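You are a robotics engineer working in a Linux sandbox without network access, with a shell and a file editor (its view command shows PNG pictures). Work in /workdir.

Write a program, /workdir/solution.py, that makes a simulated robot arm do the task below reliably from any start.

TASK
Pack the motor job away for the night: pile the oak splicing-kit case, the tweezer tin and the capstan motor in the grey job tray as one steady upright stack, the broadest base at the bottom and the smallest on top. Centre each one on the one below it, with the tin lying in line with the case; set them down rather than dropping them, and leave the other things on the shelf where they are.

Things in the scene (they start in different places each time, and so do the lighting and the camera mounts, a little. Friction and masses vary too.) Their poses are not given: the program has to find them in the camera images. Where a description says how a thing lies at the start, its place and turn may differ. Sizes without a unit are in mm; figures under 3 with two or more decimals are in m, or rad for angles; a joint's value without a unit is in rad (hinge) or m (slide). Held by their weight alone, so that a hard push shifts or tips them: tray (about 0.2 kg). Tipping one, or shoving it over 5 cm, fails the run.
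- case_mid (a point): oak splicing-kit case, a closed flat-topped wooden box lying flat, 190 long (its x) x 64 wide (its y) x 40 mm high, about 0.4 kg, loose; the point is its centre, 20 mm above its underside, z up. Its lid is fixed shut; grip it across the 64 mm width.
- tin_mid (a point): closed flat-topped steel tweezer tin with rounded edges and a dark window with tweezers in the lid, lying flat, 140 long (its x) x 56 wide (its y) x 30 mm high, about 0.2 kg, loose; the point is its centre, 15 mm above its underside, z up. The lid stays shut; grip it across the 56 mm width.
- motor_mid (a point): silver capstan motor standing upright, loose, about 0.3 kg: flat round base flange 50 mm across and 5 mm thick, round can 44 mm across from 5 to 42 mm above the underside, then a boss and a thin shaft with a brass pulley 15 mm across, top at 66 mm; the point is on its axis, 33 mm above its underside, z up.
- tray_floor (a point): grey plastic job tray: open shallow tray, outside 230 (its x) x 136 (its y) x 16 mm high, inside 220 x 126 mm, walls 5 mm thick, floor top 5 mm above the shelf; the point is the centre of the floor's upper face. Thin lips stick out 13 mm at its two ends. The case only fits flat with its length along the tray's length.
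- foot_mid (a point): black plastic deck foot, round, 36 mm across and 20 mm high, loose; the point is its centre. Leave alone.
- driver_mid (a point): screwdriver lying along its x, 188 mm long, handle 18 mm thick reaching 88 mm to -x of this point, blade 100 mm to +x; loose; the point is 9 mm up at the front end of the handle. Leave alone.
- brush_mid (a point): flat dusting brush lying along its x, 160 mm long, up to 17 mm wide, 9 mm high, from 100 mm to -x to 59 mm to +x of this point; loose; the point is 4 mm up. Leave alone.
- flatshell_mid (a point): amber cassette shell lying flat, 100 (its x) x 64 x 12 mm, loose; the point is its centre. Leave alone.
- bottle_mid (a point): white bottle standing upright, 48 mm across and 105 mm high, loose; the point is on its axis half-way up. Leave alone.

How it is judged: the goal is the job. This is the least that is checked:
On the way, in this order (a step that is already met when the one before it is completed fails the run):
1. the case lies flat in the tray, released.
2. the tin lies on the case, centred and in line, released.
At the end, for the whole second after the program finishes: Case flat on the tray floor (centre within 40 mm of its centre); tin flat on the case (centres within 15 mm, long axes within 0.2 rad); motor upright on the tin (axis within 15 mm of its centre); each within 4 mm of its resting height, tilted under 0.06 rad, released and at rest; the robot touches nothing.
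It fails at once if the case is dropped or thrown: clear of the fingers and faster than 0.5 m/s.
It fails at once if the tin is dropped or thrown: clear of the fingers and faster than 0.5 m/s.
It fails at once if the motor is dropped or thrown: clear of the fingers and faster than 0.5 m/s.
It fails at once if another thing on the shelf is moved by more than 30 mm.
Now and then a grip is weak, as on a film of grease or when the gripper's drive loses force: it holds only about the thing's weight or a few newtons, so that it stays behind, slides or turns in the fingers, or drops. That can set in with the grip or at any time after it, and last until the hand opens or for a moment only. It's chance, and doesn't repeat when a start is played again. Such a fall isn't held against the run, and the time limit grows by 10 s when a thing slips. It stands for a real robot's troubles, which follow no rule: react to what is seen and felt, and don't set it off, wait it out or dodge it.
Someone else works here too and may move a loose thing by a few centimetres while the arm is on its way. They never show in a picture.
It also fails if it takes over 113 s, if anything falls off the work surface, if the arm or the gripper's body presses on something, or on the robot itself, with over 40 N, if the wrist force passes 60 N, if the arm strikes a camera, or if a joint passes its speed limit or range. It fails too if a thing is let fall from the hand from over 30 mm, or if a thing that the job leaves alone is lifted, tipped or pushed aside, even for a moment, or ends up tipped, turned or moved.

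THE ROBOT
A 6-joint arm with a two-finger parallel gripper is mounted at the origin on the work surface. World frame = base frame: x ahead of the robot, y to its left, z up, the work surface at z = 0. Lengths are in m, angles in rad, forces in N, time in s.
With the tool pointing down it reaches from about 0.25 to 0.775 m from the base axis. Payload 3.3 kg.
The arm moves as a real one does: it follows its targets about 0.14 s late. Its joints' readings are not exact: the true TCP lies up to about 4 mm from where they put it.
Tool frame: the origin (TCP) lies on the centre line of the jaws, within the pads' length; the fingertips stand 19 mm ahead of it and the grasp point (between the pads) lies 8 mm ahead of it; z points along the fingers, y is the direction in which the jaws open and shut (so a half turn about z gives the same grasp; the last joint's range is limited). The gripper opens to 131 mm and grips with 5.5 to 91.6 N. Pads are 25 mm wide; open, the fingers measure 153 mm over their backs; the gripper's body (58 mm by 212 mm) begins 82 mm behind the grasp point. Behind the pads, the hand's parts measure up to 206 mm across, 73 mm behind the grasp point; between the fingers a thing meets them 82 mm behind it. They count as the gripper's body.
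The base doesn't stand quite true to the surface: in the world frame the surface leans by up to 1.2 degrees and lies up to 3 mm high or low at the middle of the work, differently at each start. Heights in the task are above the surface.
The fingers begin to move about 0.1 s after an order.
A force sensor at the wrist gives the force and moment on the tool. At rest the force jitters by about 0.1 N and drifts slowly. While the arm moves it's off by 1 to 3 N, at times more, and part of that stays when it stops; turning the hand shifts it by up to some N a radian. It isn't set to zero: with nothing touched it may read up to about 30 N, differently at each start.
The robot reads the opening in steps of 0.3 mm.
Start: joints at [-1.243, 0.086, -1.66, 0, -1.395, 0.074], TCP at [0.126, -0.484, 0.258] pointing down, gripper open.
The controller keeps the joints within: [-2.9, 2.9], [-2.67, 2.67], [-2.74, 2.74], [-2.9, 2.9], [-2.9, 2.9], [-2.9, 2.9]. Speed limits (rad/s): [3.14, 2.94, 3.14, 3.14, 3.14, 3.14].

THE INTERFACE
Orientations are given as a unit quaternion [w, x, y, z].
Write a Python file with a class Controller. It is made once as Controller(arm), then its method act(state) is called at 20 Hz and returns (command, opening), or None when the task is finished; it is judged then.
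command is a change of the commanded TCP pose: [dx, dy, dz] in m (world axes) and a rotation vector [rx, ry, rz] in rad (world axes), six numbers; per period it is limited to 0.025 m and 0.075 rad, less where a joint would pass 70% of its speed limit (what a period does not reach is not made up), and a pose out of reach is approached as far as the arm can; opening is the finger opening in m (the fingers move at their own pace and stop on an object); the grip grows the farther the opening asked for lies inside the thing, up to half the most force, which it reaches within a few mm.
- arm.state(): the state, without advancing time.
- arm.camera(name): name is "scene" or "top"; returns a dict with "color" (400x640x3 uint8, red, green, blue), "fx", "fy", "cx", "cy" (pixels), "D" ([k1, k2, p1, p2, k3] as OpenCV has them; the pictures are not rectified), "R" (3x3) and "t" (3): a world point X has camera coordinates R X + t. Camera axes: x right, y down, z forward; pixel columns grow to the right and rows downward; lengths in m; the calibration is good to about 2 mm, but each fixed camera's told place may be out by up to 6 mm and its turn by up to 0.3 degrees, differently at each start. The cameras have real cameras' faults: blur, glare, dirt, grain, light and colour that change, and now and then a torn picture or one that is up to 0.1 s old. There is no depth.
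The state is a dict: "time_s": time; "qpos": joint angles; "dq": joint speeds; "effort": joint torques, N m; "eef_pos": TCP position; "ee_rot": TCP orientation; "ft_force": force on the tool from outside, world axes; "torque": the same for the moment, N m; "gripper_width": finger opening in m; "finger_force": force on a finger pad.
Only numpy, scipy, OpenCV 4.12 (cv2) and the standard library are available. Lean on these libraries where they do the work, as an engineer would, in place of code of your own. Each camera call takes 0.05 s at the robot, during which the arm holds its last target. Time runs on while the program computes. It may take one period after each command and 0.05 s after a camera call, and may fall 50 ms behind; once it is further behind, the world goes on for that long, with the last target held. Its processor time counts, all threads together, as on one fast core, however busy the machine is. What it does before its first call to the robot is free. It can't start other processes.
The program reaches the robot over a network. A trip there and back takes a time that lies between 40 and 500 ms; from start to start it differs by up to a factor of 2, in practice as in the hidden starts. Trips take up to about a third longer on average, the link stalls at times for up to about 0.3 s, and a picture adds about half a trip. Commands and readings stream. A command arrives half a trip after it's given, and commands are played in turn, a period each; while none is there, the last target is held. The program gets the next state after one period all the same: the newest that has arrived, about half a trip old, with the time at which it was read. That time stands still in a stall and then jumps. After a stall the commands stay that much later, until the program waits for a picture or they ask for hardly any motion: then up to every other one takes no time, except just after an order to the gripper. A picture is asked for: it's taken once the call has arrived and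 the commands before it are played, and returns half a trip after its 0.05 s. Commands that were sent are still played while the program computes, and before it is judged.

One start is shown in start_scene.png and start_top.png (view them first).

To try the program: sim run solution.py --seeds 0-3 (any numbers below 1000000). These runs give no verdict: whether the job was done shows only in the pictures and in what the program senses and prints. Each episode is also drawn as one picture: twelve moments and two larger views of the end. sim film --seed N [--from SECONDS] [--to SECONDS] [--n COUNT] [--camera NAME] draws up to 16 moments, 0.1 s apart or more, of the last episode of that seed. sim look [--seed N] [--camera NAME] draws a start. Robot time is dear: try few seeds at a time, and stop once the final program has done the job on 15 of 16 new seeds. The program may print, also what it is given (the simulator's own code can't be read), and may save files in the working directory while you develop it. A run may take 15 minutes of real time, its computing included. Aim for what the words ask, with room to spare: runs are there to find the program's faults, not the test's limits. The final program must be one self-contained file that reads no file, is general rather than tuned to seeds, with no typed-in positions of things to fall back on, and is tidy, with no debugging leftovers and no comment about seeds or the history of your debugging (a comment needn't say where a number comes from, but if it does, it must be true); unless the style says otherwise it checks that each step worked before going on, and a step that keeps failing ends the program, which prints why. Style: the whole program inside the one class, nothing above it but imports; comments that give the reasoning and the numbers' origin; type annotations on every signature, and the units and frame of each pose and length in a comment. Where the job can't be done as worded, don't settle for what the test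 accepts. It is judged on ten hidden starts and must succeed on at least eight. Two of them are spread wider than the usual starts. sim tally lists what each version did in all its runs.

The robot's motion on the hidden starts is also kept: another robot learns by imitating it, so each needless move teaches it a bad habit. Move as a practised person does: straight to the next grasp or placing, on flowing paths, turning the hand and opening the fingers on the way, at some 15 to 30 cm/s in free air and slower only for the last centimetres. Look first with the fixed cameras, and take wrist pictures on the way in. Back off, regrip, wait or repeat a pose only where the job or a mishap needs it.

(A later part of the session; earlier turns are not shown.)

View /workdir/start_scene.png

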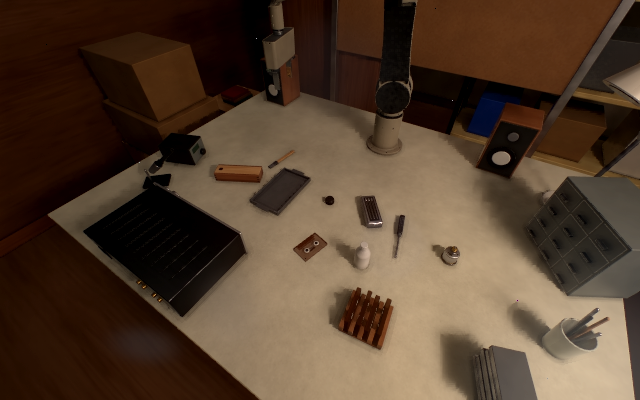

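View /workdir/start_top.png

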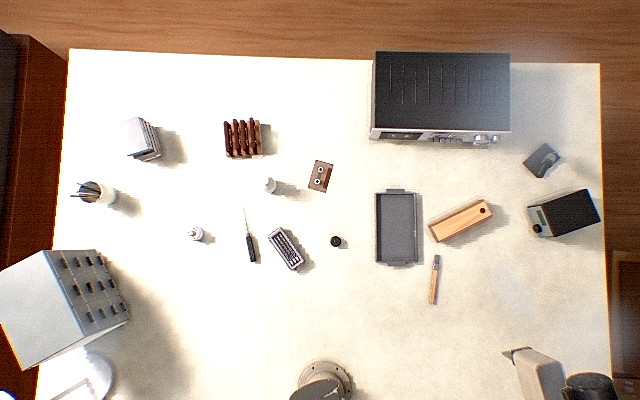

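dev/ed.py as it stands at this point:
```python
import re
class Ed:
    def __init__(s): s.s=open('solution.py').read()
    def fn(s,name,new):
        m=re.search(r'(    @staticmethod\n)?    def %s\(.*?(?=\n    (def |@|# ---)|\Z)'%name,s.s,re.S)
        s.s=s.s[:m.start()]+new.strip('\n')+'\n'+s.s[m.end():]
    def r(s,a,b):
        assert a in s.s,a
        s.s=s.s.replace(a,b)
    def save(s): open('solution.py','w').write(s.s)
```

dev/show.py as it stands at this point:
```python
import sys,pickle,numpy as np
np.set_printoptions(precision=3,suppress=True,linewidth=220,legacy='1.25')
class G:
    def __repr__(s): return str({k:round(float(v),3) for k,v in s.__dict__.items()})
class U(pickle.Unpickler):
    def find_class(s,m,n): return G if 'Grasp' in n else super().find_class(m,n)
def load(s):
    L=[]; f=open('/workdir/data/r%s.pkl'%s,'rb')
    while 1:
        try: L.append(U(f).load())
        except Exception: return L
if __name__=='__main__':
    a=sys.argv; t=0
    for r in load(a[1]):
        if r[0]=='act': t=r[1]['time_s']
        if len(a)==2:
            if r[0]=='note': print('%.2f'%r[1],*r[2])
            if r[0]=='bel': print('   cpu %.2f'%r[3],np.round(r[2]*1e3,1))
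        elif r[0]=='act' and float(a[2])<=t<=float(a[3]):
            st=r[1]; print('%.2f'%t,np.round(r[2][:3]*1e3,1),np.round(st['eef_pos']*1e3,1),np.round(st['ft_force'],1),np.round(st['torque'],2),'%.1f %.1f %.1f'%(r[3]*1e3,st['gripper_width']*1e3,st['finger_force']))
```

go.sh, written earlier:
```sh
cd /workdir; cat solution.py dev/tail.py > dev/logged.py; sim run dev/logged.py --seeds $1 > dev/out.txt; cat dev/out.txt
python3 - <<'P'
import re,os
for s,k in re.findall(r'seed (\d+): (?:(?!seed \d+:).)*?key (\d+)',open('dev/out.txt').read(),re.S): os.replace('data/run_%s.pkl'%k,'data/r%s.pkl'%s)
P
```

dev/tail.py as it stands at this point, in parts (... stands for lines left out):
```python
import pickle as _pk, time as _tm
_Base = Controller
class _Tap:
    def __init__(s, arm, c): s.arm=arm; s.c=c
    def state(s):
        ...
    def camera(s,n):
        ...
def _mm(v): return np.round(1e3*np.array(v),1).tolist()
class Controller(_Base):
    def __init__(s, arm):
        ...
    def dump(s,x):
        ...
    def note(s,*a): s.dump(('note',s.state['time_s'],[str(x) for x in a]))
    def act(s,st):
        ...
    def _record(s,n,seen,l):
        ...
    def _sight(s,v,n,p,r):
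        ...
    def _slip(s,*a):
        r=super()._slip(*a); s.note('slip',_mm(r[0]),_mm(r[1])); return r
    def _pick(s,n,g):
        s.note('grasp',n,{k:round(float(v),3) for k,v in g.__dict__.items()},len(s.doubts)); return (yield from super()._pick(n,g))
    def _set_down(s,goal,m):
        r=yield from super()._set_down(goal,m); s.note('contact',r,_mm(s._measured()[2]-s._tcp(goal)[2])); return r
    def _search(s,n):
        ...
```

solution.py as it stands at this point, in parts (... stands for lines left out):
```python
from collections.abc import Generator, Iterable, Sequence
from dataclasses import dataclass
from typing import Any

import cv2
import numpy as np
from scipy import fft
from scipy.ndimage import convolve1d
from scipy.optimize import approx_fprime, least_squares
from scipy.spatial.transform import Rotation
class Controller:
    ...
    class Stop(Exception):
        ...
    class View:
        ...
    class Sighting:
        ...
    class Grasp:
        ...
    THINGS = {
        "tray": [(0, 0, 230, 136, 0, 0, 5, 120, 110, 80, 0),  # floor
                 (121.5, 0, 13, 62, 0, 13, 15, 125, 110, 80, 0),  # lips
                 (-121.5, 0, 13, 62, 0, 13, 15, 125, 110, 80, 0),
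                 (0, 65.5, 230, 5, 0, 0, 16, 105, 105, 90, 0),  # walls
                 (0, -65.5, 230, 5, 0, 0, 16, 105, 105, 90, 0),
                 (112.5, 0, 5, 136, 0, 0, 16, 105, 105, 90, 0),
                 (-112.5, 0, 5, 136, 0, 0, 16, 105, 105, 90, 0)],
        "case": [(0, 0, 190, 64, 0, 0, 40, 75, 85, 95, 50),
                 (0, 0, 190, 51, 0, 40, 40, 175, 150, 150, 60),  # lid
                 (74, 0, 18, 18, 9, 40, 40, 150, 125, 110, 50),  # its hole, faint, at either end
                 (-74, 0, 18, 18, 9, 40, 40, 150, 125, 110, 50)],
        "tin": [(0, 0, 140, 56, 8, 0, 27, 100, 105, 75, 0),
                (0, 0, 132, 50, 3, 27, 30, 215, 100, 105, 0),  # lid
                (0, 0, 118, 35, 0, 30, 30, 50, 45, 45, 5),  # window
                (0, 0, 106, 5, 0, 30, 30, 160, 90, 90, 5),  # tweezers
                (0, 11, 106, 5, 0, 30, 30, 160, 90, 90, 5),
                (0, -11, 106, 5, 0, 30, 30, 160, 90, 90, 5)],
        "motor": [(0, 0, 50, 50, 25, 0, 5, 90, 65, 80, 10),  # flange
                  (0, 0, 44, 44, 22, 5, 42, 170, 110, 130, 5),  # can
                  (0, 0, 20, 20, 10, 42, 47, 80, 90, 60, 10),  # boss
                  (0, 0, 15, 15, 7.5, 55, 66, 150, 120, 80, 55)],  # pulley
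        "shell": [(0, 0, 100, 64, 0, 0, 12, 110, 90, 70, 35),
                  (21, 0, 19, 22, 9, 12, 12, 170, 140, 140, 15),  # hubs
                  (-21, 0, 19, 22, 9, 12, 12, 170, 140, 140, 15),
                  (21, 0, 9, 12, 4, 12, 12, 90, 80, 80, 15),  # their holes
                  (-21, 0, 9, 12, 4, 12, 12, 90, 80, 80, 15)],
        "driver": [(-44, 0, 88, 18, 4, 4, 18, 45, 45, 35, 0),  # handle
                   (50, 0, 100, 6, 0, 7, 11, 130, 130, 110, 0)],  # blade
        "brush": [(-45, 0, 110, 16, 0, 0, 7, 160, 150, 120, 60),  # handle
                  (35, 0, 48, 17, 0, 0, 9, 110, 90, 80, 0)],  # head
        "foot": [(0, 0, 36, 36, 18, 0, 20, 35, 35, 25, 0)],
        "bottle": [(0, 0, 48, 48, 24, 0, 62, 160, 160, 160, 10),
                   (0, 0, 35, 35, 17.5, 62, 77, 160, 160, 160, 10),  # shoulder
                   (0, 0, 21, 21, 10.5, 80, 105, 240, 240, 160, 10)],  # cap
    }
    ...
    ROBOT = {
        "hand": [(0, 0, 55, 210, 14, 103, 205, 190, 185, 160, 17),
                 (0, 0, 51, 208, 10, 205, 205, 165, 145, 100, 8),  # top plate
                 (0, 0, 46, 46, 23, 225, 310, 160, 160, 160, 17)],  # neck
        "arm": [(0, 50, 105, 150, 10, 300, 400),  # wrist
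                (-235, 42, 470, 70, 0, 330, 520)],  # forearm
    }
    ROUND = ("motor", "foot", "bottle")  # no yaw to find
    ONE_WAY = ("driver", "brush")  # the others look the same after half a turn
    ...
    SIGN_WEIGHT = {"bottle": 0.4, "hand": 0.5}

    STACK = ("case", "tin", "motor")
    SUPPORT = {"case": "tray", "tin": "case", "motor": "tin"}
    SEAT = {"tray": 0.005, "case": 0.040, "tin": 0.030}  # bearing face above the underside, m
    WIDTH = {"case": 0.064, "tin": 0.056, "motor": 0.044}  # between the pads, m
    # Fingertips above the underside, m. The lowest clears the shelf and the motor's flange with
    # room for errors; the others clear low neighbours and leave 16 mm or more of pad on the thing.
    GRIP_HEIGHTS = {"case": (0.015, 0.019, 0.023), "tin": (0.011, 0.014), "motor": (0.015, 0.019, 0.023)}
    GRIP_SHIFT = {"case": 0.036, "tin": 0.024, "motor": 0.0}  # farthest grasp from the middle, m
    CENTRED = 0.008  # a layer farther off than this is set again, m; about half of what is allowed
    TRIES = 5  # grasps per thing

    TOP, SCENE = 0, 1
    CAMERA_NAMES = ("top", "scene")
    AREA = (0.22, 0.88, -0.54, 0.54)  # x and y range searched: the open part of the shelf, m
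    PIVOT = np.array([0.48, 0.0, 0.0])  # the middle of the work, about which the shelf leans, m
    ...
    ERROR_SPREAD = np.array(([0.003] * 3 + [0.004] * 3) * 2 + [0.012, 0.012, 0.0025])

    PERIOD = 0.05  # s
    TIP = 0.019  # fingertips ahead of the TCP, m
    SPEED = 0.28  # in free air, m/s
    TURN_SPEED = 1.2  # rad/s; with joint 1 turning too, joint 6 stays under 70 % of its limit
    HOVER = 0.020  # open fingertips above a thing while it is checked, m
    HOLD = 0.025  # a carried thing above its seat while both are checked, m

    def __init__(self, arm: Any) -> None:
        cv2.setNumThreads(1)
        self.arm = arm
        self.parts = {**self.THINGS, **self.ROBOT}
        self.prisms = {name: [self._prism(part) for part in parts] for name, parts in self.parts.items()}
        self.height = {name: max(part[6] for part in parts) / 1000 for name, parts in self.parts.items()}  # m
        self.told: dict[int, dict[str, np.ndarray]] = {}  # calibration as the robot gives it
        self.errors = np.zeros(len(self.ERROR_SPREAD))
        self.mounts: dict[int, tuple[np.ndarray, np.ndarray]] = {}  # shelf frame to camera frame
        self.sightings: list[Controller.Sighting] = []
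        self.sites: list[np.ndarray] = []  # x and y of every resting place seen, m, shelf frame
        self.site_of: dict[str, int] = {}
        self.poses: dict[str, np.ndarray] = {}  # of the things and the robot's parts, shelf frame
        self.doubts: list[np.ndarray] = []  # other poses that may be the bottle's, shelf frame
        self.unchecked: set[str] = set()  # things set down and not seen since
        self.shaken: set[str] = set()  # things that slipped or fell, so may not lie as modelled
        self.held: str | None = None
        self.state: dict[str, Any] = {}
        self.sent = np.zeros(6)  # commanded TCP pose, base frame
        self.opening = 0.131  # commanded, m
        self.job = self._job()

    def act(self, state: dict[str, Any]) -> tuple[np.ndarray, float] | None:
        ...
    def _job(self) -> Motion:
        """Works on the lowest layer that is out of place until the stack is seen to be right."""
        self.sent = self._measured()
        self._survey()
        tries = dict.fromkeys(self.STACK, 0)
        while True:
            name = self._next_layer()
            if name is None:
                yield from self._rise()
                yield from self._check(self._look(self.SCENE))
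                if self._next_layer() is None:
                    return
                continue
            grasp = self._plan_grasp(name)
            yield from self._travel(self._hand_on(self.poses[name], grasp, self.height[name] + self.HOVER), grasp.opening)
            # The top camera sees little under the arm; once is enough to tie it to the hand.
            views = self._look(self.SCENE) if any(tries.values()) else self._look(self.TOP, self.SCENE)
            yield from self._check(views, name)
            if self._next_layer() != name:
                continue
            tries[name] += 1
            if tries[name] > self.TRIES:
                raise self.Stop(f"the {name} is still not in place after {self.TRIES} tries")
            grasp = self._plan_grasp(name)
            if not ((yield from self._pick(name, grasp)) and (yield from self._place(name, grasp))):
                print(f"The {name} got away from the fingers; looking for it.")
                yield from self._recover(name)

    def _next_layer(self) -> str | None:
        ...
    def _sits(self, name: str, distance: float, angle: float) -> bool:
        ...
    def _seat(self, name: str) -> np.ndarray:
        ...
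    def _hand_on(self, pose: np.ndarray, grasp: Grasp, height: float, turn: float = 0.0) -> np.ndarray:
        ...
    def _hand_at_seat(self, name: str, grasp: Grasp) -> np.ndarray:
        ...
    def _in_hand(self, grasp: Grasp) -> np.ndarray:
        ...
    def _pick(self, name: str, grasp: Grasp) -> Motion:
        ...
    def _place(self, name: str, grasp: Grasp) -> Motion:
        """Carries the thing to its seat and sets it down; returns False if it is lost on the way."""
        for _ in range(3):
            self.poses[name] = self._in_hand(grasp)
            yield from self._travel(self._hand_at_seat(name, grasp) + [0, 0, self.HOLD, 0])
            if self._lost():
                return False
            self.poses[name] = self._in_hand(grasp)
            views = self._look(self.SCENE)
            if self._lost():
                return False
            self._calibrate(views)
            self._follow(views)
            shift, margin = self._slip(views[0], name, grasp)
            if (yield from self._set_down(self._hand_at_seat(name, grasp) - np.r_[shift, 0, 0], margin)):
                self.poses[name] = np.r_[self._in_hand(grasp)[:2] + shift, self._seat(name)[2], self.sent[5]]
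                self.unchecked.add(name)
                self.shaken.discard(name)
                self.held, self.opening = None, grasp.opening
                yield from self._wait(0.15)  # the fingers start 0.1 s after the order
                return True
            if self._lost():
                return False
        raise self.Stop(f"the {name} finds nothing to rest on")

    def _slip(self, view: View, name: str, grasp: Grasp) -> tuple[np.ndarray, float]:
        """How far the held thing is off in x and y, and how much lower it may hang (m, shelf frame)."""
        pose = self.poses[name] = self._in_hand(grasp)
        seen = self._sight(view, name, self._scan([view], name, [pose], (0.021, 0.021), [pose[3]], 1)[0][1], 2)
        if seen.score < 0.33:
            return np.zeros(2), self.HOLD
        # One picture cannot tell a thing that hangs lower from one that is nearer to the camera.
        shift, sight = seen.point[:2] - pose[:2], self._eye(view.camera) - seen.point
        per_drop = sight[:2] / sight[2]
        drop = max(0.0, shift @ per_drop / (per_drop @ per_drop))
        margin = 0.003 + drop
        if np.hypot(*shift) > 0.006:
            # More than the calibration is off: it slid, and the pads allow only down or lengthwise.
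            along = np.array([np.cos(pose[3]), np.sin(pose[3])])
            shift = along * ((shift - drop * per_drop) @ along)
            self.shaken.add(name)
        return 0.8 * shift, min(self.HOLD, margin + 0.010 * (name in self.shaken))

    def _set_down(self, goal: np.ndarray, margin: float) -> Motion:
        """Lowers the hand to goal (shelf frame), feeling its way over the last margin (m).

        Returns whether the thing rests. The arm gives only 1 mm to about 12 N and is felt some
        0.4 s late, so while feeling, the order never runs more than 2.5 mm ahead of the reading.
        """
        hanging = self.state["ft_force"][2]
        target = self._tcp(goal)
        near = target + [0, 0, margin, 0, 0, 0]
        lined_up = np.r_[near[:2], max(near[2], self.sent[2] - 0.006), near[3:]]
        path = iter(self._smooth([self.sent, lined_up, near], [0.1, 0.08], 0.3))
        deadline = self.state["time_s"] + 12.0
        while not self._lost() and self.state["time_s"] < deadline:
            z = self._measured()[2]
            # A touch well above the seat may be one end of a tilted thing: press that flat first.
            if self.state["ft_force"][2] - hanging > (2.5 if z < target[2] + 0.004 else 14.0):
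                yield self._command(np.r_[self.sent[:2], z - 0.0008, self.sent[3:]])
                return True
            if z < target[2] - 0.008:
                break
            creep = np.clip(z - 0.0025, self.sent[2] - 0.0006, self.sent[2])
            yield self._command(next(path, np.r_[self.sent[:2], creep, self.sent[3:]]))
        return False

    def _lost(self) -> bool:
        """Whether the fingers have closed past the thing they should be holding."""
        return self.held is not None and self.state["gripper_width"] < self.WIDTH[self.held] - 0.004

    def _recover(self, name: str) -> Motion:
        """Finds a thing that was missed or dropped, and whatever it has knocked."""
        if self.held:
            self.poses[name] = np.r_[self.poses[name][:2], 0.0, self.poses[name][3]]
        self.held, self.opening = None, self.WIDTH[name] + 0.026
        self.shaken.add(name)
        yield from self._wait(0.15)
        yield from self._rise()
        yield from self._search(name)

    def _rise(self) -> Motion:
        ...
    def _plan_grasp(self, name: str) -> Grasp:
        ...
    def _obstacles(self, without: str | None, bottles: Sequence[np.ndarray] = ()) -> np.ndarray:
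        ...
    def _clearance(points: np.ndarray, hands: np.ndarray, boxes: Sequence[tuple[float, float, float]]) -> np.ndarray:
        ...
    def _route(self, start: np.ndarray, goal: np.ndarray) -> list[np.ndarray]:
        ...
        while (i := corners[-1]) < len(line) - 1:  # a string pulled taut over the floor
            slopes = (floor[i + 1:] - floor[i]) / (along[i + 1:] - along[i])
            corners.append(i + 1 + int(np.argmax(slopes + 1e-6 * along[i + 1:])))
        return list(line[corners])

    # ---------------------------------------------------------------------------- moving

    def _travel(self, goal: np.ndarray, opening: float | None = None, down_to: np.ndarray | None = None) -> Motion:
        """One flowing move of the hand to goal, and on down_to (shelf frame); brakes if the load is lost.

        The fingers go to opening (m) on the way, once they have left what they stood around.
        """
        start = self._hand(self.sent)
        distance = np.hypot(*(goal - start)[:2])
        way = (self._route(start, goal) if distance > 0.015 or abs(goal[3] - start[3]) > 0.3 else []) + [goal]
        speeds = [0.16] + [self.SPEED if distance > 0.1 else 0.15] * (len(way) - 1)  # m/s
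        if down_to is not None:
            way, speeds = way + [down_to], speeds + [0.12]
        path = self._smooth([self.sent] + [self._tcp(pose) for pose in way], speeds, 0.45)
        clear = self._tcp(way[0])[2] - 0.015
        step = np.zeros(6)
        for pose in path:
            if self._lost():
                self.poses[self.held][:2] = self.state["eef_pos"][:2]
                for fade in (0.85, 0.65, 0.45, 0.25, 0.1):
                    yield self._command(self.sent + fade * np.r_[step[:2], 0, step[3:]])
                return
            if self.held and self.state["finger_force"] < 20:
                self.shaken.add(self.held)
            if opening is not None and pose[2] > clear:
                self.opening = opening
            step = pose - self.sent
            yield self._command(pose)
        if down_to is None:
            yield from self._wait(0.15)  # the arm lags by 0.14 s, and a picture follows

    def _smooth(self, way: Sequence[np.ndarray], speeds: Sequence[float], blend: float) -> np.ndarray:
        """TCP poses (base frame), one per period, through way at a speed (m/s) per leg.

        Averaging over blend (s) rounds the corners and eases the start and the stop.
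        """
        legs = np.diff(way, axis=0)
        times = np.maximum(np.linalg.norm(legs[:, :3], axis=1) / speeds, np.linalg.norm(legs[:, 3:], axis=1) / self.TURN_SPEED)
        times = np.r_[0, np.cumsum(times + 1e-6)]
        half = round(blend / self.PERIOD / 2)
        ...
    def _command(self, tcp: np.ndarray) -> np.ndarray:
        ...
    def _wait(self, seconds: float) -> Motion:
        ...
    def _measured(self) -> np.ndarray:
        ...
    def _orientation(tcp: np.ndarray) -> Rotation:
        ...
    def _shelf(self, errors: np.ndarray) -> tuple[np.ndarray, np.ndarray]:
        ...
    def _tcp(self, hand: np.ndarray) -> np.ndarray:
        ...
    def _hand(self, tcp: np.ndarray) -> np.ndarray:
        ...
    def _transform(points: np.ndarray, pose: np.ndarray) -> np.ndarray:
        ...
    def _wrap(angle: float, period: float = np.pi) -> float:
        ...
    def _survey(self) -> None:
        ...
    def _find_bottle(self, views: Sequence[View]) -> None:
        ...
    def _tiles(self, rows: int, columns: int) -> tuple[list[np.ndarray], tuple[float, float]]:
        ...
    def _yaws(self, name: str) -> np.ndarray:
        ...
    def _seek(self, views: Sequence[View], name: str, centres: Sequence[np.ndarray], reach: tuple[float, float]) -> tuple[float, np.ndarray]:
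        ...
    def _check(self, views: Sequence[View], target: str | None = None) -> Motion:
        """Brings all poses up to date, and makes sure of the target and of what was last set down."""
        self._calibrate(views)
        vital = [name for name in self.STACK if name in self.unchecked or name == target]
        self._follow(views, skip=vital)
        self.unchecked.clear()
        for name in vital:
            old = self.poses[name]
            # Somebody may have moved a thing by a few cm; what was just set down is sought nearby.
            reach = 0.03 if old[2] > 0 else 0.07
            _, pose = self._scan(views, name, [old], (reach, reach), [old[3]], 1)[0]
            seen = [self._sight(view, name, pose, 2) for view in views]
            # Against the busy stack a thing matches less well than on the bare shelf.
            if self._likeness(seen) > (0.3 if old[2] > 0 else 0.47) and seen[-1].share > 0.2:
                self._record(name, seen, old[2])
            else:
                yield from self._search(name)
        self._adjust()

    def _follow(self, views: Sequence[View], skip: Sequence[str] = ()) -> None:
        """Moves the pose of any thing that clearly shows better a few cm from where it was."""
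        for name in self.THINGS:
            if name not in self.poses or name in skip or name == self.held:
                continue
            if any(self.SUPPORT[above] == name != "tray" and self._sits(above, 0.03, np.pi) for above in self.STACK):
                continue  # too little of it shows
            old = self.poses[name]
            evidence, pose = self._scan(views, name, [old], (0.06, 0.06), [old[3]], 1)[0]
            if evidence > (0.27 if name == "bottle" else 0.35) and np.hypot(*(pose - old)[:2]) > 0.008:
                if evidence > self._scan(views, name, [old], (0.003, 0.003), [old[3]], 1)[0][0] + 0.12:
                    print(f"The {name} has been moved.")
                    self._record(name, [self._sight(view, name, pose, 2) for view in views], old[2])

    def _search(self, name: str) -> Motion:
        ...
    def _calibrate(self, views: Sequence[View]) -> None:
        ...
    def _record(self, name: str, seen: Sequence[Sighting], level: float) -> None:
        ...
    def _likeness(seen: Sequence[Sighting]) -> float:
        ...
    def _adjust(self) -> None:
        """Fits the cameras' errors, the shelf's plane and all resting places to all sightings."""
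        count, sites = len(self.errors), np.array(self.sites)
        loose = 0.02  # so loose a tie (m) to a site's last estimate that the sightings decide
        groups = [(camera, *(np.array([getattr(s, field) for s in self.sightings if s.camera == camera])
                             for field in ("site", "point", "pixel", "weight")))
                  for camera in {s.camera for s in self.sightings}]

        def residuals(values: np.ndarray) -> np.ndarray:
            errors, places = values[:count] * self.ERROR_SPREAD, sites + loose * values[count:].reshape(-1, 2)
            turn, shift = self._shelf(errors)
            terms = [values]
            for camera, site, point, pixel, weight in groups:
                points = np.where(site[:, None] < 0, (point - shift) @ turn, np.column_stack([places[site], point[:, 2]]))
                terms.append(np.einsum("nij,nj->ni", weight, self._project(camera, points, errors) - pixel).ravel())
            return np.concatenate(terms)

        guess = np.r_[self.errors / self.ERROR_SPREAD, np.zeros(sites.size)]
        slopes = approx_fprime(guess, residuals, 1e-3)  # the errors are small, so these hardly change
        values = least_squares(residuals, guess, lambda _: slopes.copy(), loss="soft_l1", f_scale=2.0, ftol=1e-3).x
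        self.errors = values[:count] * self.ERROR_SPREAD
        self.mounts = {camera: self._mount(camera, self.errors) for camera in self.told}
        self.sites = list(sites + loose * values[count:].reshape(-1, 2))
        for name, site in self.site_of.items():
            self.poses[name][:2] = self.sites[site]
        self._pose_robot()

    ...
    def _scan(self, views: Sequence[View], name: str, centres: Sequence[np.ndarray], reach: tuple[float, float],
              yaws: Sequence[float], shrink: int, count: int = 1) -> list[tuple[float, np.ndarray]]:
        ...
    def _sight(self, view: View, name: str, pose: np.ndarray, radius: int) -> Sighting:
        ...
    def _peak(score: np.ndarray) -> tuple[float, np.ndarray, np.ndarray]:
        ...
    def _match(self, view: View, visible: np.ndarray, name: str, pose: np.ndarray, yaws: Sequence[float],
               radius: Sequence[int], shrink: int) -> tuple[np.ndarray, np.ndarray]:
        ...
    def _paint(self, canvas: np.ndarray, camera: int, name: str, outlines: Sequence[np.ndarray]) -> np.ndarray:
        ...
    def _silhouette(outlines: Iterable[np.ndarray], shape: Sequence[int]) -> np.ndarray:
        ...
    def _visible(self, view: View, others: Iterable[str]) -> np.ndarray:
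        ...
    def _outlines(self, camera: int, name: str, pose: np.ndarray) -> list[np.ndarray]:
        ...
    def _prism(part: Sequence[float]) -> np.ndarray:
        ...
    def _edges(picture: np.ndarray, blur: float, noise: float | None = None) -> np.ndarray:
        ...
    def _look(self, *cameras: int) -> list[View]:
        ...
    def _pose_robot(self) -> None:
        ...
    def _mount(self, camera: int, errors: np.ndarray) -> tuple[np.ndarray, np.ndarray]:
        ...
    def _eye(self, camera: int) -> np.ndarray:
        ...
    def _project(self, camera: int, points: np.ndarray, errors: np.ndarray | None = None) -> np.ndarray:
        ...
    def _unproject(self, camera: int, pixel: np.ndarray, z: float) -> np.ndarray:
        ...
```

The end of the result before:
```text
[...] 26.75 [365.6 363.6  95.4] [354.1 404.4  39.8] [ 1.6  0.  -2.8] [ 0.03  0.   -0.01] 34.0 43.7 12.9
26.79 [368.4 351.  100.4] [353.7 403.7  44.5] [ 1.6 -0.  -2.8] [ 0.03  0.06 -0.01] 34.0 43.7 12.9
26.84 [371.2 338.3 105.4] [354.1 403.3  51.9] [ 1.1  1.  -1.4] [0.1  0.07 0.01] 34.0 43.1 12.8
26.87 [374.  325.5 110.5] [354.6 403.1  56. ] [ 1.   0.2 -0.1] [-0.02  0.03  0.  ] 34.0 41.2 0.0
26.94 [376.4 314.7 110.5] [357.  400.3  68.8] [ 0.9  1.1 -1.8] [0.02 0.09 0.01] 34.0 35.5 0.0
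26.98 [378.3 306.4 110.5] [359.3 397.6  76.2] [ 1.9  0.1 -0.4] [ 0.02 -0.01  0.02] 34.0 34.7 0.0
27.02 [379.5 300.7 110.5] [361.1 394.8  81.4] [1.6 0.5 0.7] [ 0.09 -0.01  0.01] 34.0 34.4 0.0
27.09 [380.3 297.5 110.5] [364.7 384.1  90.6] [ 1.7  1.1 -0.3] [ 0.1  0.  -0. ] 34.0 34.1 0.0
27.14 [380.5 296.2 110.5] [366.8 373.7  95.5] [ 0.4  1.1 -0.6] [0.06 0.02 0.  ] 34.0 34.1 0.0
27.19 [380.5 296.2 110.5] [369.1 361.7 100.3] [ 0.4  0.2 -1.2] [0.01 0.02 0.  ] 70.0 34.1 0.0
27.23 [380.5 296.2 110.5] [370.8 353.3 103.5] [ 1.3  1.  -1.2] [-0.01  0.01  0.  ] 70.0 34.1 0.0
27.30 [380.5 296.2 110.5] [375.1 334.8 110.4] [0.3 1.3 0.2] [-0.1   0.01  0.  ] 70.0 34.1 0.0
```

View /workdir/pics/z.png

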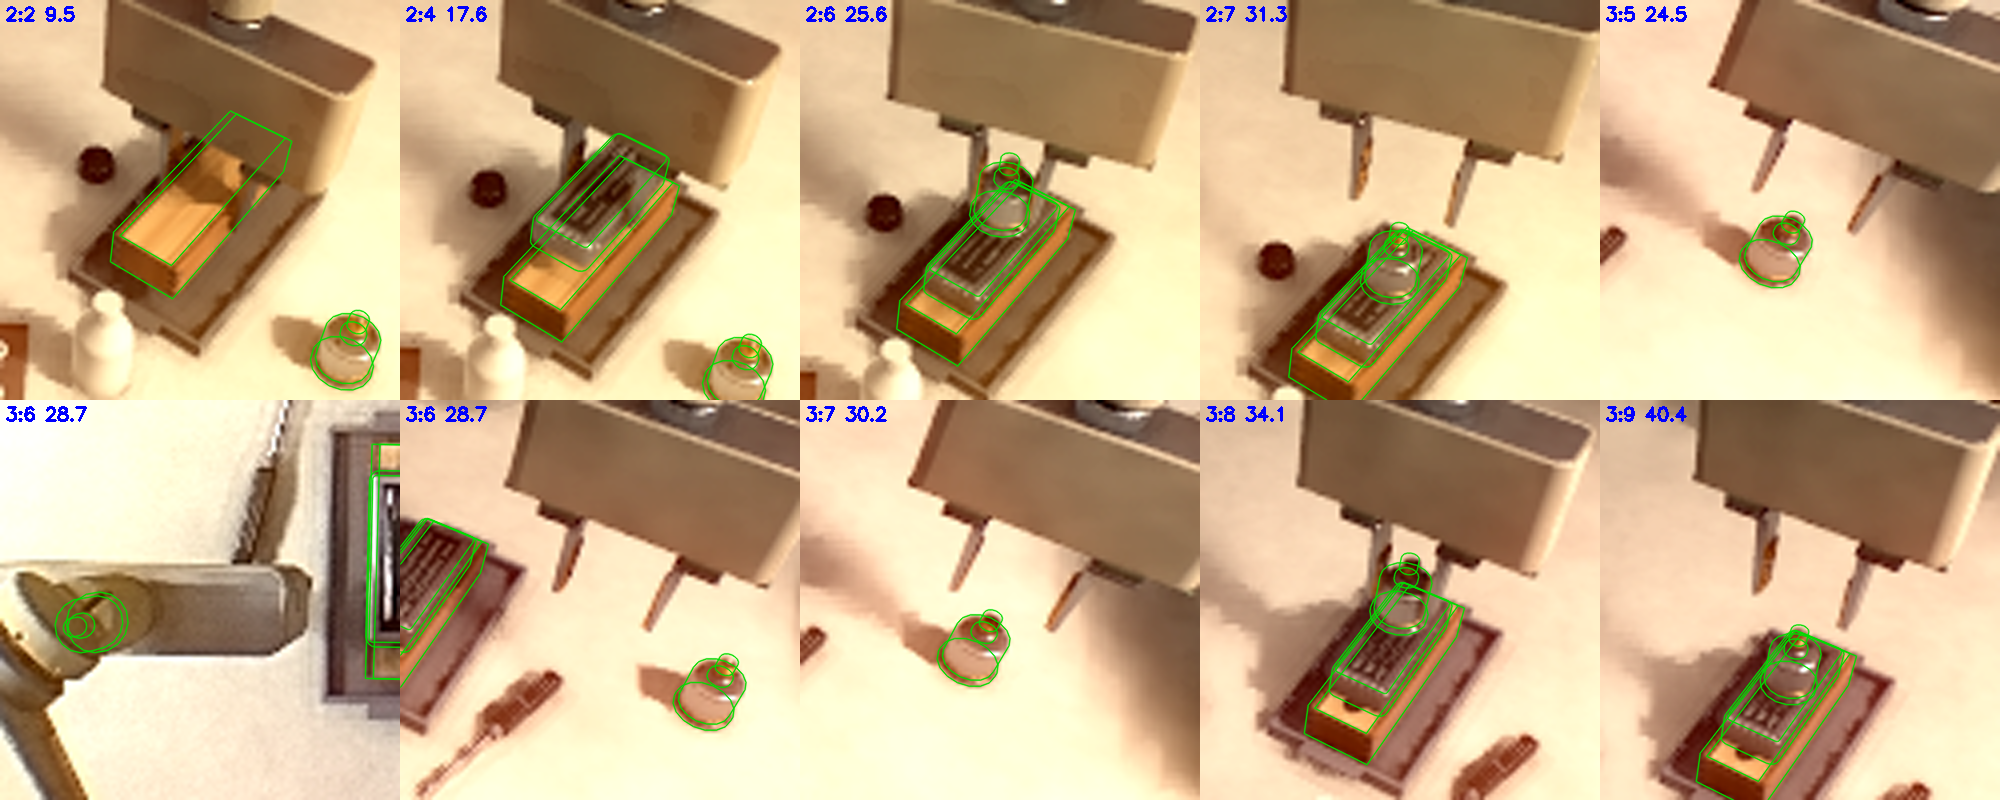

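```bash
cd /workdir; cp dev/tail.py dev/tail0.py; cat >> dev/tail.py <<'E'
    def _set_down(s,goal,m):
        w=s.state['gripper_width']; t=s._tcp(goal); z0=s.state['ft_force'][2]; out=[]
        for d in (3,2,1.5,1.0,.7,.4):
            s.opening=w-d/1e3; yield from s._wait(.6); out.append((d,round(s.state['finger_force'],1),round(1e3*s.state['gripper_width'],1)))
            if s.state['finger_force']<17: break
        print(s.held,w,out); out=[]
        for p in s._smooth([s.sent,t+[0,0,.004,0,0,0],t-[0,0,.003,0,0,0]],[.05,.02],.3): yield s._command(p); out.append((round(1e3*(s._measured()[2]-t[2]),1),round(s.state['ft_force'][2]-z0,1)))
        for i in range(12): yield np.zeros(6); out.append((round(1e3*(s._measured()[2]-t[2]),1),round(s.state['ft_force'][2]-z0,1)))
        print(np.array(out[-16:]).T.tolist(),s.state['finger_force']); return True
E
bash dev/go.sh 4-5 | sed 's/np.float64//g'; cp dev/tail0.py dev/tail.py
```

```text
seed 4: ran (43.17 s, 2.17 s of it while the program computed)
  peaks (forces smoothed over 0.04 s; joint_speed as a share of its limit): {'wrist_N': 34.78, 'joint_speed': 0.25}
  printed:
    key 1160
    case 0.06373200000000001 [(3, 45.8, 63.7), (2, 45.8, 63.7), (1.5, 45.8, 63.7), (1.0, 45.8, 63.7), (0.7, 35.4, 63.7), (0.4, 24.4, 64.0)]
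    [[3.3, 2.3, 2.0, 2.0, 2.0, 1.8, 1.5, 1.4, 1.4, 1.4, 1.4, 1.4, 1.4, 1.4, 1.4, 1.4], [0.0, 1.9, 28.0, 28.9, 28.9, 30.4, 35.8, 37.6, 38.7, 38.5, 38.5, 38.5, 38.6, 38.5, 38.5, 38.5]] 26.41185611486435
    tin 0.055836000000000004 [(3, 45.6, 55.8), (2, 45.6, 55.8), (1.5, 45.6, 55.8), (1.0, 44.3, 55.8), (0.7, 34.1, 55.8), (0.4, 24.3, 56.1)]
    [[5.8, 4.6, 2.4, 1.6, 0.5, -0.5, -1.2, -1.8, -2.2, -2.4, -2.4, -2.4, -2.4, -2.4, -2.4, -2.4], [-0.9, -1.0, -0.2, -0.8, -0.3, -0.2, -0.0, 0.1, 0.3, -0.1, -0.1, 0.0, 0.1, 0.1, 0.1, 0.1]] 24.25358086824417
    motor 0.043428 [(3, 45.8, 43.4), (2, 45.8, 43.4), (1.5, 45.8, 43.4), (1.0, 40.7, 43.4), (0.7, 32.0, 43.4), (0.4, 23.5, 43.7)]
    [[5.4, 3.4, 2.5, 1.7, 0.5, 0.1, 0.1, 0.1, 0.1, 0.1, 0.1, 0.1, 0.1, 0.1, 0.1, 0.1], [1.2, 0.1, 0.5, 0.7, 0.4, 20.0, 18.4, 16.8, 16.4, 16.4, 16.4, 16.4, 16.4, 16.5, 16.5, 16.4]] 23.6039936542511
    Done: the case, the tin and the motor are stacked in the tray.
seed 5: ran (45.33 s, 1.99 s of it while the program computed)
  peaks (forces smoothed over 0.04 s; joint_speed as a share of its limit): {'wrist_N': 43.67, 'joint_speed': 0.35}
  printed:
    key 2383
    case 0.06373200000000001 [(3, 45.8, 63.7), (2, 45.8, 63.7), (1.5, 45.8, 63.7), (1.0, 45.8, 63.7), (0.7, 35.4, 63.7), (0.4, 24.4, 64.0)]
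    [[5.3, 3.6, 1.9, 1.4, 1.4, 1.4, 1.4, 1.4, 1.4, 1.4, 1.4, 1.4, 1.4, 1.4, 1.4, 1.4], [-0.1, -0.5, -0.7, 20.7, 22.9, 24.1, 24.3, 25.4, 25.5, 25.4, 25.4, 25.4, 25.4, 25.4, 25.4, 25.4]] 24.355985820293427
    tin 0.055836000000000004 [(3, 45.8, 55.8), (2, 45.8, 55.8), (1.5, 45.8, 55.8), (1.0, 39.0, 55.8), (0.7, 28.9, 55.8), (0.4, 18.9, 55.8)]
    [[5.8, 5.8, 5.8, 5.7, 5.6, 5.5, 5.3, 5.0, 4.8, 4.7, 4.7, 4.7, 4.7, 4.7, 4.7, 4.7], [34.9, 35.0, 34.7, 38.4, 42.3, 44.0, 41.9, 43.9, 44.6, 43.3, 44.3, 44.4, 44.4, 44.4, 44.4, 44.4]] 19.10811871290207
    motor 0.043428 [(3, 45.8, 43.4), (2, 45.8, 43.4), (1.5, 45.8, 43.4), (1.0, 40.6, 43.4), (0.7, 31.9, 43.4), (0.4, 23.4, 43.7)]
    [[4.2, 3.5, 3.5, 3.5, 3.5, 3.5, 3.5, 3.5, 3.5, 3.5, 3.5, 3.5, 3.5, 3.5, 3.5, 3.5], [-0.2, 24.0, 22.1, 21.9, 24.5, 30.8, 32.1, 32.9, 33.1, 33.2, 33.2, 33.2, 33.2, 33.1, 33.1, 33.2]] 23.425601720809937
    Done: the case, the tin and the motor are stacked in the tray.
seed 4 drawn, picture: /workdir/pics/film_32_4.png
seed 5 drawn, picture: /workdir/pics/film_32_5.png
2 run
```

```bash
cd /workdir; export OPENBLAS_NUM_THREADS=1; python3 - <<'E'
import sys; sys.path.insert(0,'dev')
from ed import Ed
e=Ed()
e.r("import Generator,","import Callable, Generator,")
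e.r('''    HOLD = 0.025  # a carried thing above its seat while both are checked, m
''','''    # A carried thing above its seat while both are checked, m: clear of the tray's rim, but a
    # little less than the pads overlap it, so that if it slides out now it stays between them.
    HOLD = {"case": 0.021, "tin": 0.015, "motor": 0.022}
    GRIP_RATE = 35000.0  # measured: pad force per m that the opening asked for lies inside, N/m
    WEAK = 20.0  # a pad force under this, with 30 N or more asked for, is a failing grip, N
''')
e.r('"tin": (0.011, 0.014)','"tin": (0.012, 0.015)')
e.r('''        self.unchecked: set[str] = set()  # things set down and not seen since
        self.shaken: set[str] = set()  # things that slipped or fell, so may not lie as modelled
''','''        # What the robot has felt, as misfits (standard deviations) given the errors and the sites.
        self.ties: list[Callable[[np.ndarray, np.ndarray], float]] = []
        self.unchecked: dict[str, np.ndarray] = {}  # set down and not seen since: TCP pose then, base frame
''')
e.r("if not ((yield from self._pick(name, grasp)) and (yield from self._place(name, grasp))):","if not (yield from self._transfer(name, grasp)):")
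e.fn('_pick','''
    def _transfer(self, name: str, grasp: Grasp) -> Motion:
        """Takes a thing from under the hovering hand to its seat; returns False if it gets away."""
        if grasp.room < -0.003:  # beyond what the estimates can be off by
            raise self.Stop(f"there is no room for the fingers around the {name}")
        pose = self.poses[name].copy()
        at_grasp = self._hand_on(pose, grasp, grasp.height)
        yield from self._travel(self._hand_on(pose, grasp, self.height[name] + self.HOVER), grasp.opening, down_to=at_grasp)
        for _ in range(3):
            if not (yield from self._grip(name)):
                return False
            self.site_of.pop(name, None)
            self.held, taken = name, self._measured()
            if self.state["finger_force"] > self.WEAK and (yield from self._carry(name, grasp)):
                return (yield from self._place(name, grasp, taken, pose[2]))
            if self._lost() or self._hand(self.sent)[2] > at_grasp[2] + 0.02:
                return False
            # The grip failed before the thing was really lifted, and opening the hand clears that.
            print(f"The grip on the {name} is weak; gripping again.")
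            self.held, self.opening = None, grasp.opening
            for tcp in self._smooth([self.sent, self._tcp(at_grasp)], [0.1], 0.2):
                yield self._command(tcp)
            deadline = self.state["time_s"] + 2.0
            while self.state["gripper_width"] < self.WIDTH[name] + 0.003 and self.state["time_s"] < deadline:
                yield np.zeros(6)
        raise self.Stop(f"the gripper keeps failing to squeeze the {name}")

    def _grip(self, name: str) -> Motion:
        """Closes the fingers; returns whether they stopped at the thing's width."""
        width = self.WIDTH[name]
        self.opening = width - 0.010  # well inside: the full 46 N, which also squares the thing up
        touches, deadline = 0, self.state["time_s"] + 2.0
        while touches < 4 and self.state["time_s"] < deadline:
            yield np.zeros(6)
            if self.state["finger_force"] > 40 and abs(self.state["gripper_width"] - width) < 0.003:
                break
            touches += self.state["finger_force"] > 0.5 or self.state["gripper_width"] < width - 0.004
        return abs(self.state["gripper_width"] - width) < 0.003

    def _carry(self, name: str, grasp: Grasp) -> Motion:
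        """Brings the held thing to just above its seat; returns whether it got there."""
        self.poses[name] = self._in_hand(grasp)
        # 0.7 mm inside is about 30 N: still firm, and a reading from which the grip can be eased.
        goal = self._hand_at_seat(name, grasp) + [0, 0, self.HOLD[name], 0]
        return (yield from self._travel(goal, self.state["gripper_width"] - 0.0007))
''')
e.fn('_place','''
    def _place(self, name: str, grasp: Grasp, taken: np.ndarray, level: float) -> Motion:
        """Checks the held thing and its seat, sets it down and lets go; returns False if it gets away.

        It was gripped at the TCP pose taken (base frame), lying level (m) above the shelf.
        """
        self.poses[name] = self._in_hand(grasp)
        views = self._look(self.SCENE)
        if self._lost():
            return False
        self._calibrate(views)
        self._follow(views)
        shift, drop = self._slip(views[0], name, grasp)
        weak = self.state["finger_force"] < self.WEAK
        if not weak:
            # At 11 N the pads (friction about 1.1) slide at some 25 N, which caps the force if the
            # thing lands early. A grasp off the middle needs more against the thing's tipping.
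            self.opening += max(0.0, self.state["finger_force"] - 11 - 250 * abs(grasp.offset)) / self.GRIP_RATE
        margin = self.HOLD[name] if weak else min(0.003 + drop, self.HOLD[name])
        if not (yield from self._set_down(self._hand_at_seat(name, grasp) - np.r_[shift, 0, 0], margin)):
            return False
        landed, seat_level = self._measured(), self._seat(name)[2]
        if not (weak or drop):
            # The hand is as high over the thing as at the grasp, which tells how the shelf leans.
            self.ties.append(lambda errors, _: (self._hand(landed, errors)[2] - seat_level
                                                - self._hand(taken, errors)[2] + level) / 0.0015)
        self.poses[name] = np.r_[self._in_hand(grasp)[:2] + shift, seat_level, self.sent[5]]
        self.unchecked[name] = landed
        self.held, self.opening = None, grasp.opening
        yield from self._wait(0.15)  # the fingers start 0.1 s after the order
        return True
''')
e.fn('_slip','''
    def _slip(self, view: View, name: str, grasp: Grasp) -> tuple[np.ndarray, float]:
        """How far the held thing has slid in x and y, and how much lower it may hang (m, shelf frame)."""
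        pose = self.poses[name] = self._in_hand(grasp)
        seen = self._sight(view, name, self._scan([view], name, [pose], (0.021, 0.021), [pose[3]], 1)[0][1], 2)
        shift = seen.point[:2] - pose[:2]
        if seen.score < 0.3:  # turned in the fingers, perhaps
            return np.zeros(2), self.HOLD[name]
        if np.hypot(*shift) < 0.007:  # half hidden by the hand, it is not seen any better than this
            return np.zeros(2), 0.0
        # One picture cannot tell a thing that hangs lower from one that is nearer to the camera.
        # Sliding down is the likelier; the pads allow the rest only along their own length.
        sight, along = self._eye(view.camera) - seen.point, np.array([np.cos(pose[3]), np.sin(pose[3])])
        per_drop = sight[:2] / sight[2]
        drop = max(0.001, shift @ per_drop / (per_drop @ per_drop))
        return along * ((shift - drop * per_drop) @ along), drop
''')
e.r('''        hanging = self.state["ft_force"][2]''','''        name, hanging = self.held, self.state["ft_force"][2]''')
e.r('''        deadline = self.state["time_s"] + 12.0
        while not self._lost() and self.state["time_s"] < deadline:
''','''        deadline = self.state["time_s"] + 12.0
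        while not self._lost():
''')
e.r('''            if z < target[2] - 0.008:
                break
''','''            if z < target[2] - 0.009 or self.state["time_s"] > deadline:
                if self.state["finger_force"] < 8:  # it has slid down the pads and stands already
                    return True
                raise self.Stop(f"the {name} finds nothing to rest on")
''')
e.r("z - 0.0025,","z - 0.003,")
e.r("more than 2.5 mm ahead","more than 3 mm ahead")
e.r("Returns whether the thing rests.","Returns False if the thing gets away.")
e.fn('_lost','''
    def _lost(self) -> bool:
        """Whether the thing that the fingers should be holding has left them."""
        return self.held is not None and self.state["finger_force"] < 0.5
''')
e.r('''        self.shaken.add(name)
        yield from self._wait(0.15)''','''        yield from self._wait(0.15)''')
e.fn('_travel','''
    def _travel(self, goal: np.ndarray, opening: float | None = None, down_to: np.ndarray | None = None) -> Motion:
        """One flowing move of the hand to goal, and on down_to (shelf frame); returns whether it got there.

        The fingers go to opening (m) on the way. The move is broken off if a held thing is lost, or
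        if its grip fails at the very start of the lift.
        """
        start = self._hand(self.sent)
        distance = np.hypot(*(goal - start)[:2])
        way = (self._route(start, goal) if distance > 0.015 or abs(goal[3] - start[3]) > 0.3 else []) + [goal]
        speeds = [0.16] + [self.SPEED if distance > 0.1 else 0.15] * (len(way) - 1)  # m/s
        if down_to is not None:
            way, speeds = way + [down_to], speeds + [0.12]
        path = self._smooth([self.sent] + [self._tcp(pose) for pose in way], speeds, 0.45)
        # Empty fingers first leave what they stood around; a grip changes only for the last 0.7 s.
        change = len(path) - 14 if self.held else np.argmax(path[:, 2] > self._tcp(way[0])[2] - 0.015)
        step = np.zeros(6)
        for i, tcp in enumerate(path):
            if self._lost():
                self.poses[self.held][:2] = self.state["eef_pos"][:2]
                for fade in (0.85, 0.65, 0.45, 0.25, 0.1):
                    yield self._command(self.sent + fade * np.r_[step[:2], 0, step[3:]])
                return False
            if self.held and self.state["finger_force"] < self.WEAK and np.linalg.norm(self.sent[:3] - path[0, :3]) < 0.012:
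                return False
            if opening is not None and i >= change:
                self.opening = opening
            step = tcp - self.sent
            yield self._command(tcp)
        if down_to is None:
            yield from self._wait(0.15)  # the arm lags by 0.14 s, and a picture follows
        return True
''')
e.fn('_hand','''
    def _hand(self, tcp: np.ndarray, errors: np.ndarray | None = None) -> np.ndarray:
        """The hand pose (shelf frame) for a TCP pose (base frame), by the present errors or by others."""
        turn, shift = self._shelf(self.errors if errors is None else errors)
        return np.r_[turn.T @ (tcp[:3] - shift) - [0, 0, self.TIP], tcp[5]]
''')
e.r('''        self.unchecked.clear()
        for name in vital:
            old = self.poses[name]
''','''        for name in vital:
            old, landed = self.poses[name], self.unchecked.pop(name, None)
''')
e.r('''                self._record(name, seen, old[2])
            else:''','''                self._record(name, seen, old[2])
                if landed is not None and np.hypot(*(self.poses[name] - old)[:2]) < self.CENTRED:
                    self._tie_to_jaws(self.site_of[name], landed)
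            else:''')
e.r('''    def _follow(self''','''    def _tie_to_jaws(self, site: int, tcp: np.ndarray) -> None:
        """A thing set down at a TCP pose (base frame) lies midway between the jaws, to about 0.8 mm."""
        across = np.array([-np.sin(tcp[5]), np.cos(tcp[5])])
        self.ties.append(lambda errors, places: across @ (places[site] - self._hand(tcp, errors)[:2]) / 0.0008)

    def _follow(self''')
e.r("terms = [values]","terms = [values, [tie(errors, places) for tie in self.ties]]")
e.r("resting places to all sightings.","resting places to what was seen and felt.")
e.save()
t=open('dev/tail.py').read()
t=t.replace("def _pick(s","def _transfer(s").replace("super()._pick(","super()._transfer(").replace("s._tcp(goal)[2]));","s._tcp(goal)[2]),'grip',s.state['finger_force']);")
open('dev/tail.py','w').write(t)
E
bash dev/go.sh 4-9 | grep -v -e drawn -e printed -e key; for s in 4 5 6 7 8 9; do echo == $s; python3 dev/show.py $s | grep -vE " new |cpu|hand"; done
```

```text
seed 4: ran (31.06 s, 1.99 s of it while the program computed)
  peaks (forces smoothed over 0.04 s; joint_speed as a share of its limit): {'wrist_N': 13.2, 'joint_speed': 0.25}
    Done: the case, the tin and the motor are stacked in the tray.
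seed 5: ran (34.03 s, 2.3 s of it while the program computed)
  peaks (forces smoothed over 0.04 s; joint_speed as a share of its limit): {'wrist_N': 11.52, 'joint_speed': 0.35}
    Done: the case, the tin and the motor are stacked in the tray.
seed 6: ran (31.77 s, 1.87 s of it while the program computed)
  peaks (forces smoothed over 0.04 s; joint_speed as a share of its limit): {'wrist_N': 20.57, 'joint_speed': 0.41}
    Done: the case, the tin and the motor are stacked in the tray.
seed 7: ran (32.82 s, 2.32 s of it while the program computed)
  peaks (forces smoothed over 0.04 s; joint_speed as a share of its limit): {'wrist_N': 23.03, 'joint_speed': 0.46}
    The grip on the case is weak; gripping again.
    The grip on the motor is weak; gripping again.
    Done: the case, the tin and the motor are stacked in the tray.
seed 8: ran (29.31 s, 2.0 s of it while the program computed)
  peaks (forces smoothed over 0.04 s; joint_speed as a share of its limit): {'wrist_N': 20.52, 'joint_speed': 0.24}; upsets: ['case was moved 16 mm at 4.3 s']
    Done: the case, the tin and the motor are stacked in the tray.
seed 9: ran (36.43 s, 2.07 s of it while the program computed)
  peaks (forces smoothed over 0.04 s; joint_speed as a share of its limit): {'wrist_N': 15.19, 'joint_speed': 0.35}; upsets: ['case was moved 22 mm at 4.4 s']
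    Done: the case, the tin and the motor are stacked in the tray.
6 run
== 4
4.88 rec case [(0.43, 0.11), (0.65, 0.81)] [0.0, 0.0, -0.6]
4.88 grasp case {'offset': -0.0, 'height': 0.015, 'yaw': 0.174, 'turn': -0.25, 'opening': 0.084, 'room': 0.01} 0
9.09 sight case 1 0.48 0.55 [0.5, 0.4]
9.09 slip [0.0, 0.0] 0.0
10.53 contact True 1.3 grip 9.921106696128845
14.28 rec case [(0.63, 1.0)] [0.8, 1.6, -1.1]
14.28 rec tin [(0.77, 0.85)] [0.0, 0.0, 3.1]
14.28 grasp tin {'offset': -0.0, 'height': 0.012, 'yaw': -1.033, 'turn': 0.956, 'opening': 0.082, 'room': 0.013} 0
19.22 sight tin 1 0.45 0.59 [-5.7, 0.1]
19.22 slip [0.0, 0.0] 0.0
21.16 contact True -3.0 grip 10.103293061256409
23.41 rec tin [(0.64, 1.0)] [-2.5, 2.5, 3.3]
23.41 rec motor [(0.59, 1.0)] [0.0, 0.0, 0.0]
23.41 grasp motor {'offset': -0.0, 'height': 0.015, 'yaw': 0.184, 'turn': 0.0, 'opening': 0.07, 'room': 0.013} 0
27.18 sight motor 1 0.56 0.71 [2.6, 2.9]
27.18 slip [0.0, 0.0] 0.0
28.05 contact True 3.8 grip 15.309454500675201
29.54 rec motor [(0.56, 1.0)] [-2.3, 1.4, 0.0]
29.54 END {'case': [-0.1, 1.0], 'tin': [-2.1, 0.8], 'motor': [-1.6, -0.4]}
== 5
5.82 rec case [(0.49, 0.31), (0.66, 0.78)] [0.0, 0.0, -2.5]
5.82 grasp case {'offset': -0.0, 'height': 0.015, 'yaw': -0.668, 'turn': 0.641, 'opening': 0.084, 'room': 0.01} 0
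10.43 sight case 1 0.67 0.62 [-4.7, -0.8]
10.43 slip [0.0, 0.0] 0.0
11.81 contact True 2.0 grip 10.840103924274445
15.93 rec case [(0.73, 1.0)] [-1.9, -1.5, -1.4]
15.93 rec tin [(0.67, 0.73)] [0.0, 0.0, -3.9]
15.93 grasp tin {'offset': -0.0, 'height': 0.012, 'yaw': -1.52, 'turn': 1.491, 'opening': 0.082, 'room': 0.013} 0
21.30 sight tin 1 0.62 0.59 [0.5, -1.6]
21.30 slip [0.0, 0.0] 0.0
22.87 contact True 0.8 grip 11.194030344486237
25.31 rec tin [(0.73, 1.0)] [1.7, -0.2, 11.1]
25.31 rec motor [(0.73, 1.0)] [0.0, 0.0, 0.0]
25.31 grasp motor {'offset': -0.0, 'height': 0.015, 'yaw': 0.495, 'turn': 0.0, 'opening': 0.07, 'room': 0.013} 0
29.27 sight motor 1 0.55 0.42 [-0.5, 0.6]
29.27 slip [0.0, 0.0] 0.0
30.97 contact True 0.1 grip 15.357179939746857
32.53 rec motor [(0.66, 1.0)] [-0.8, -2.0, -0.0]
32.53 END {'case': [-2.2, -1.8], 'tin': [2.1, -0.5], 'motor': [-0.7, -1.2]}
== 6
5.94 rec case [(0.67, 0.47), (0.66, 0.78)] [0.0, 0.0, 0.4]
5.94 grasp case {'offset': -0.0, 'height': 0.015, 'yaw': 0.563, 'turn': -0.573, 'opening': 0.084, 'room': 0.01} 0
9.47 sight case 1 0.49 0.51 [-2.1, -2.2]
9.47 slip [0.0, 0.0] 0.0
11.34 contact True 0.2 grip 9.661169350147247
13.88 rec case [(0.69, 1.0)] [-1.7, -1.6, -1.9]
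13.88 rec tin [(0.7, 0.97)] [0.0, 0.0, -3.2]
13.88 grasp tin {'offset': -0.0, 'height': 0.012, 'yaw': 0.88, 'turn': -0.892, 'opening': 0.082, 'room': 0.013} 0
17.82 sight tin 1 0.47 0.52 [2.3, -2.9]
17.82 slip [0.0, 0.0] 0.0
19.33 contact True 0.7 grip 12.17731699347496
22.21 rec tin [(0.6, 1.0)] [2.2, -0.1, 7.6]
22.21 rec motor [(0.57, 1.0)] [0.0, 0.0, 0.0]
22.21 grasp motor {'offset': -0.0, 'height': 0.015, 'yaw': 0.25, 'turn': 0.0, 'opening': 0.07, 'room': 0.013} 0
26.68 sight motor 1 0.43 0.41 [-5.6, -0.7]
26.68 slip [0.0, 0.0] 0.0
28.65 contact True -0.5 grip 15.289138555526733
30.29 rec motor [(0.46, 1.0)] [-2.6, -1.6, 0.0]
30.29 END {'case': [-1.3, -2.1], 'tin': [2.0, -0.1], 'motor': [-2.3, -1.0]}
== 7
5.50 rec case [(0.57, 0.29), (0.68, 0.83)] [0.0, 0.0, 1.9]
5.50 grasp case {'offset': -0.0, 'height': 0.015, 'yaw': -0.74, 'turn': 0.697, 'opening': 0.084, 'room': 0.01} 0
10.18 sight case 1 0.52 0.58 [-1.9, -1.6]
10.18 slip [0.0, 0.0] 0.0
11.72 contact True 0.7 grip 9.974971264600754
15.12 rec case [(0.69, 1.0)] [-1.1, -2.8, 7.9]
15.12 rec tin [(0.69, 0.78)] [0.0, 0.0, 1.1]
15.12 grasp tin {'offset': -0.0, 'height': 0.012, 'yaw': 1.438, 'turn': -1.473, 'opening': 0.082, 'room': 0.013} 0
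19.76 sight tin 1 0.55 0.55 [-5.9, -1.4]
19.76 slip [0.0, 0.0] 0.0
21.62 contact True -1.7 grip 11.833234280347824
23.63 rec tin [(0.7, 1.0)] [-2.8, 1.2, -3.3]
23.63 rec motor [(0.54, 0.98)] [0.0, 0.0, 0.0]
23.63 grasp motor {'offset': -0.0, 'height': 0.015, 'yaw': 0.75, 'turn': 0.0, 'opening': 0.07, 'room': 0.012} 0
28.31 sight motor 1 0.49 0.61 [0.3, -0.7]
28.31 slip [0.0, 0.0] 0.0
29.75 contact True 1.0 grip 15.356420427560806
31.32 rec motor [(0.61, 1.0)] [0.2, -0.4, 0.0]
31.32 END {'case': [-0.8, -1.3], 'tin': [-2.9, 0.1], 'motor': [0.2, -0.3]}
== 8
5.52 rec case [(0.54, 0.42), (0.7, 0.86)] [9.2, 12.8, -3.2]
5.52 grasp case {'offset': -0.0, 'height': 0.015, 'yaw': 0.335, 'turn': -0.297, 'opening': 0.084, 'room': 0.01} 0
9.32 sight case 1 0.57 0.56 [0.6, 1.1]
9.32 slip [0.0, 0.0] 0.0
10.18 contact True 4.7 grip 10.391389578580856
12.28 rec case [(0.72, 1.0)] [-2.9, -3.0, 3.6]
12.28 rec tin [(0.73, 0.86)] [0.0, 0.0, -0.0]
12.28 grasp tin {'offset': -0.0, 'height': 0.012, 'yaw': -0.504, 'turn': 0.546, 'opening': 0.082, 'room': 0.013} 0
15.53 sight tin 1 0.6 0.59 [-0.2, -1.3]
15.53 slip [0.0, 0.0] 0.0
16.77 contact True 1.6 grip 11.781528443098068
19.73 rec tin [(0.74, 1.0)] [0.9, 1.3, 0.7]
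19.73 rec motor [(0.61, 1.0)] [0.0, 0.0, 0.0]
19.73 grasp motor {'offset': -0.0, 'height': 0.015, 'yaw': 0.304, 'turn': 0.0, 'opening': 0.07, 'room': 0.013} 0
24.48 sight motor 1 0.63 0.42 [-5.7, -2.4]
24.48 slip [0.0, 0.0] 0.0
26.31 contact True -1.6 grip 15.374943315982819
27.82 rec motor [(0.69, 1.0)] [-2.5, -1.0, 0.0]
27.82 END {'case': [-3.0, -1.8], 'tin': [0.9, 0.1], 'motor': [-2.4, -1.0]}
== 9
5.67 rec case [(0.6, 0.51), (0.75, 0.78)] [-19.9, -11.1, 1.4]
5.67 grasp case {'offset': -0.0, 'height': 0.015, 'yaw': -1.624, 'turn': 1.666, 'opening': 0.084, 'room': 0.01} 0
9.99 sight case 1 0.58 0.56 [-1.0, 0.6]
9.99 slip [0.0, 0.0] 0.0
11.93 contact True -1.3 grip 11.125688552856445
16.02 rec case [(0.67, 1.0)] [1.0, 1.5, 1.9]
16.02 rec tin [(0.8, 0.86)] [0.0, 0.0, -1.9]
16.02 grasp tin {'offset': -0.0, 'height': 0.012, 'yaw': 0.514, 'turn': -0.47, 'opening': 0.082, 'room': 0.013} 0
21.43 sight tin 1 0.58 0.68 [-0.4, -0.8]
21.43 slip [0.0, 0.0] 0.0
23.21 contact True -0.6 grip 10.964367538690567
26.68 rec tin [(0.66, 1.0)] [2.2, 1.5, -3.5]
26.68 rec motor [(0.69, 0.99)] [0.0, 0.0, 0.0]
26.68 grasp motor {'offset': -0.0, 'height': 0.015, 'yaw': 0.306, 'turn': -0.265, 'opening': 0.07, 'room': 0.013} 0
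31.68 sight motor 1 0.42 0.76 [3.3, 0.6]
31.68 slip [0.0, 0.0] 0.0
33.38 contact True 0.1 grip 15.288880169391632
34.94 rec motor [(0.36, 1.0)] [2.1, 2.6, 0.0]
34.94 END {'case': [1.8, 0.6], 'tin': [2.6, 0.7], 'motor': [2.4, 0.1]}
```

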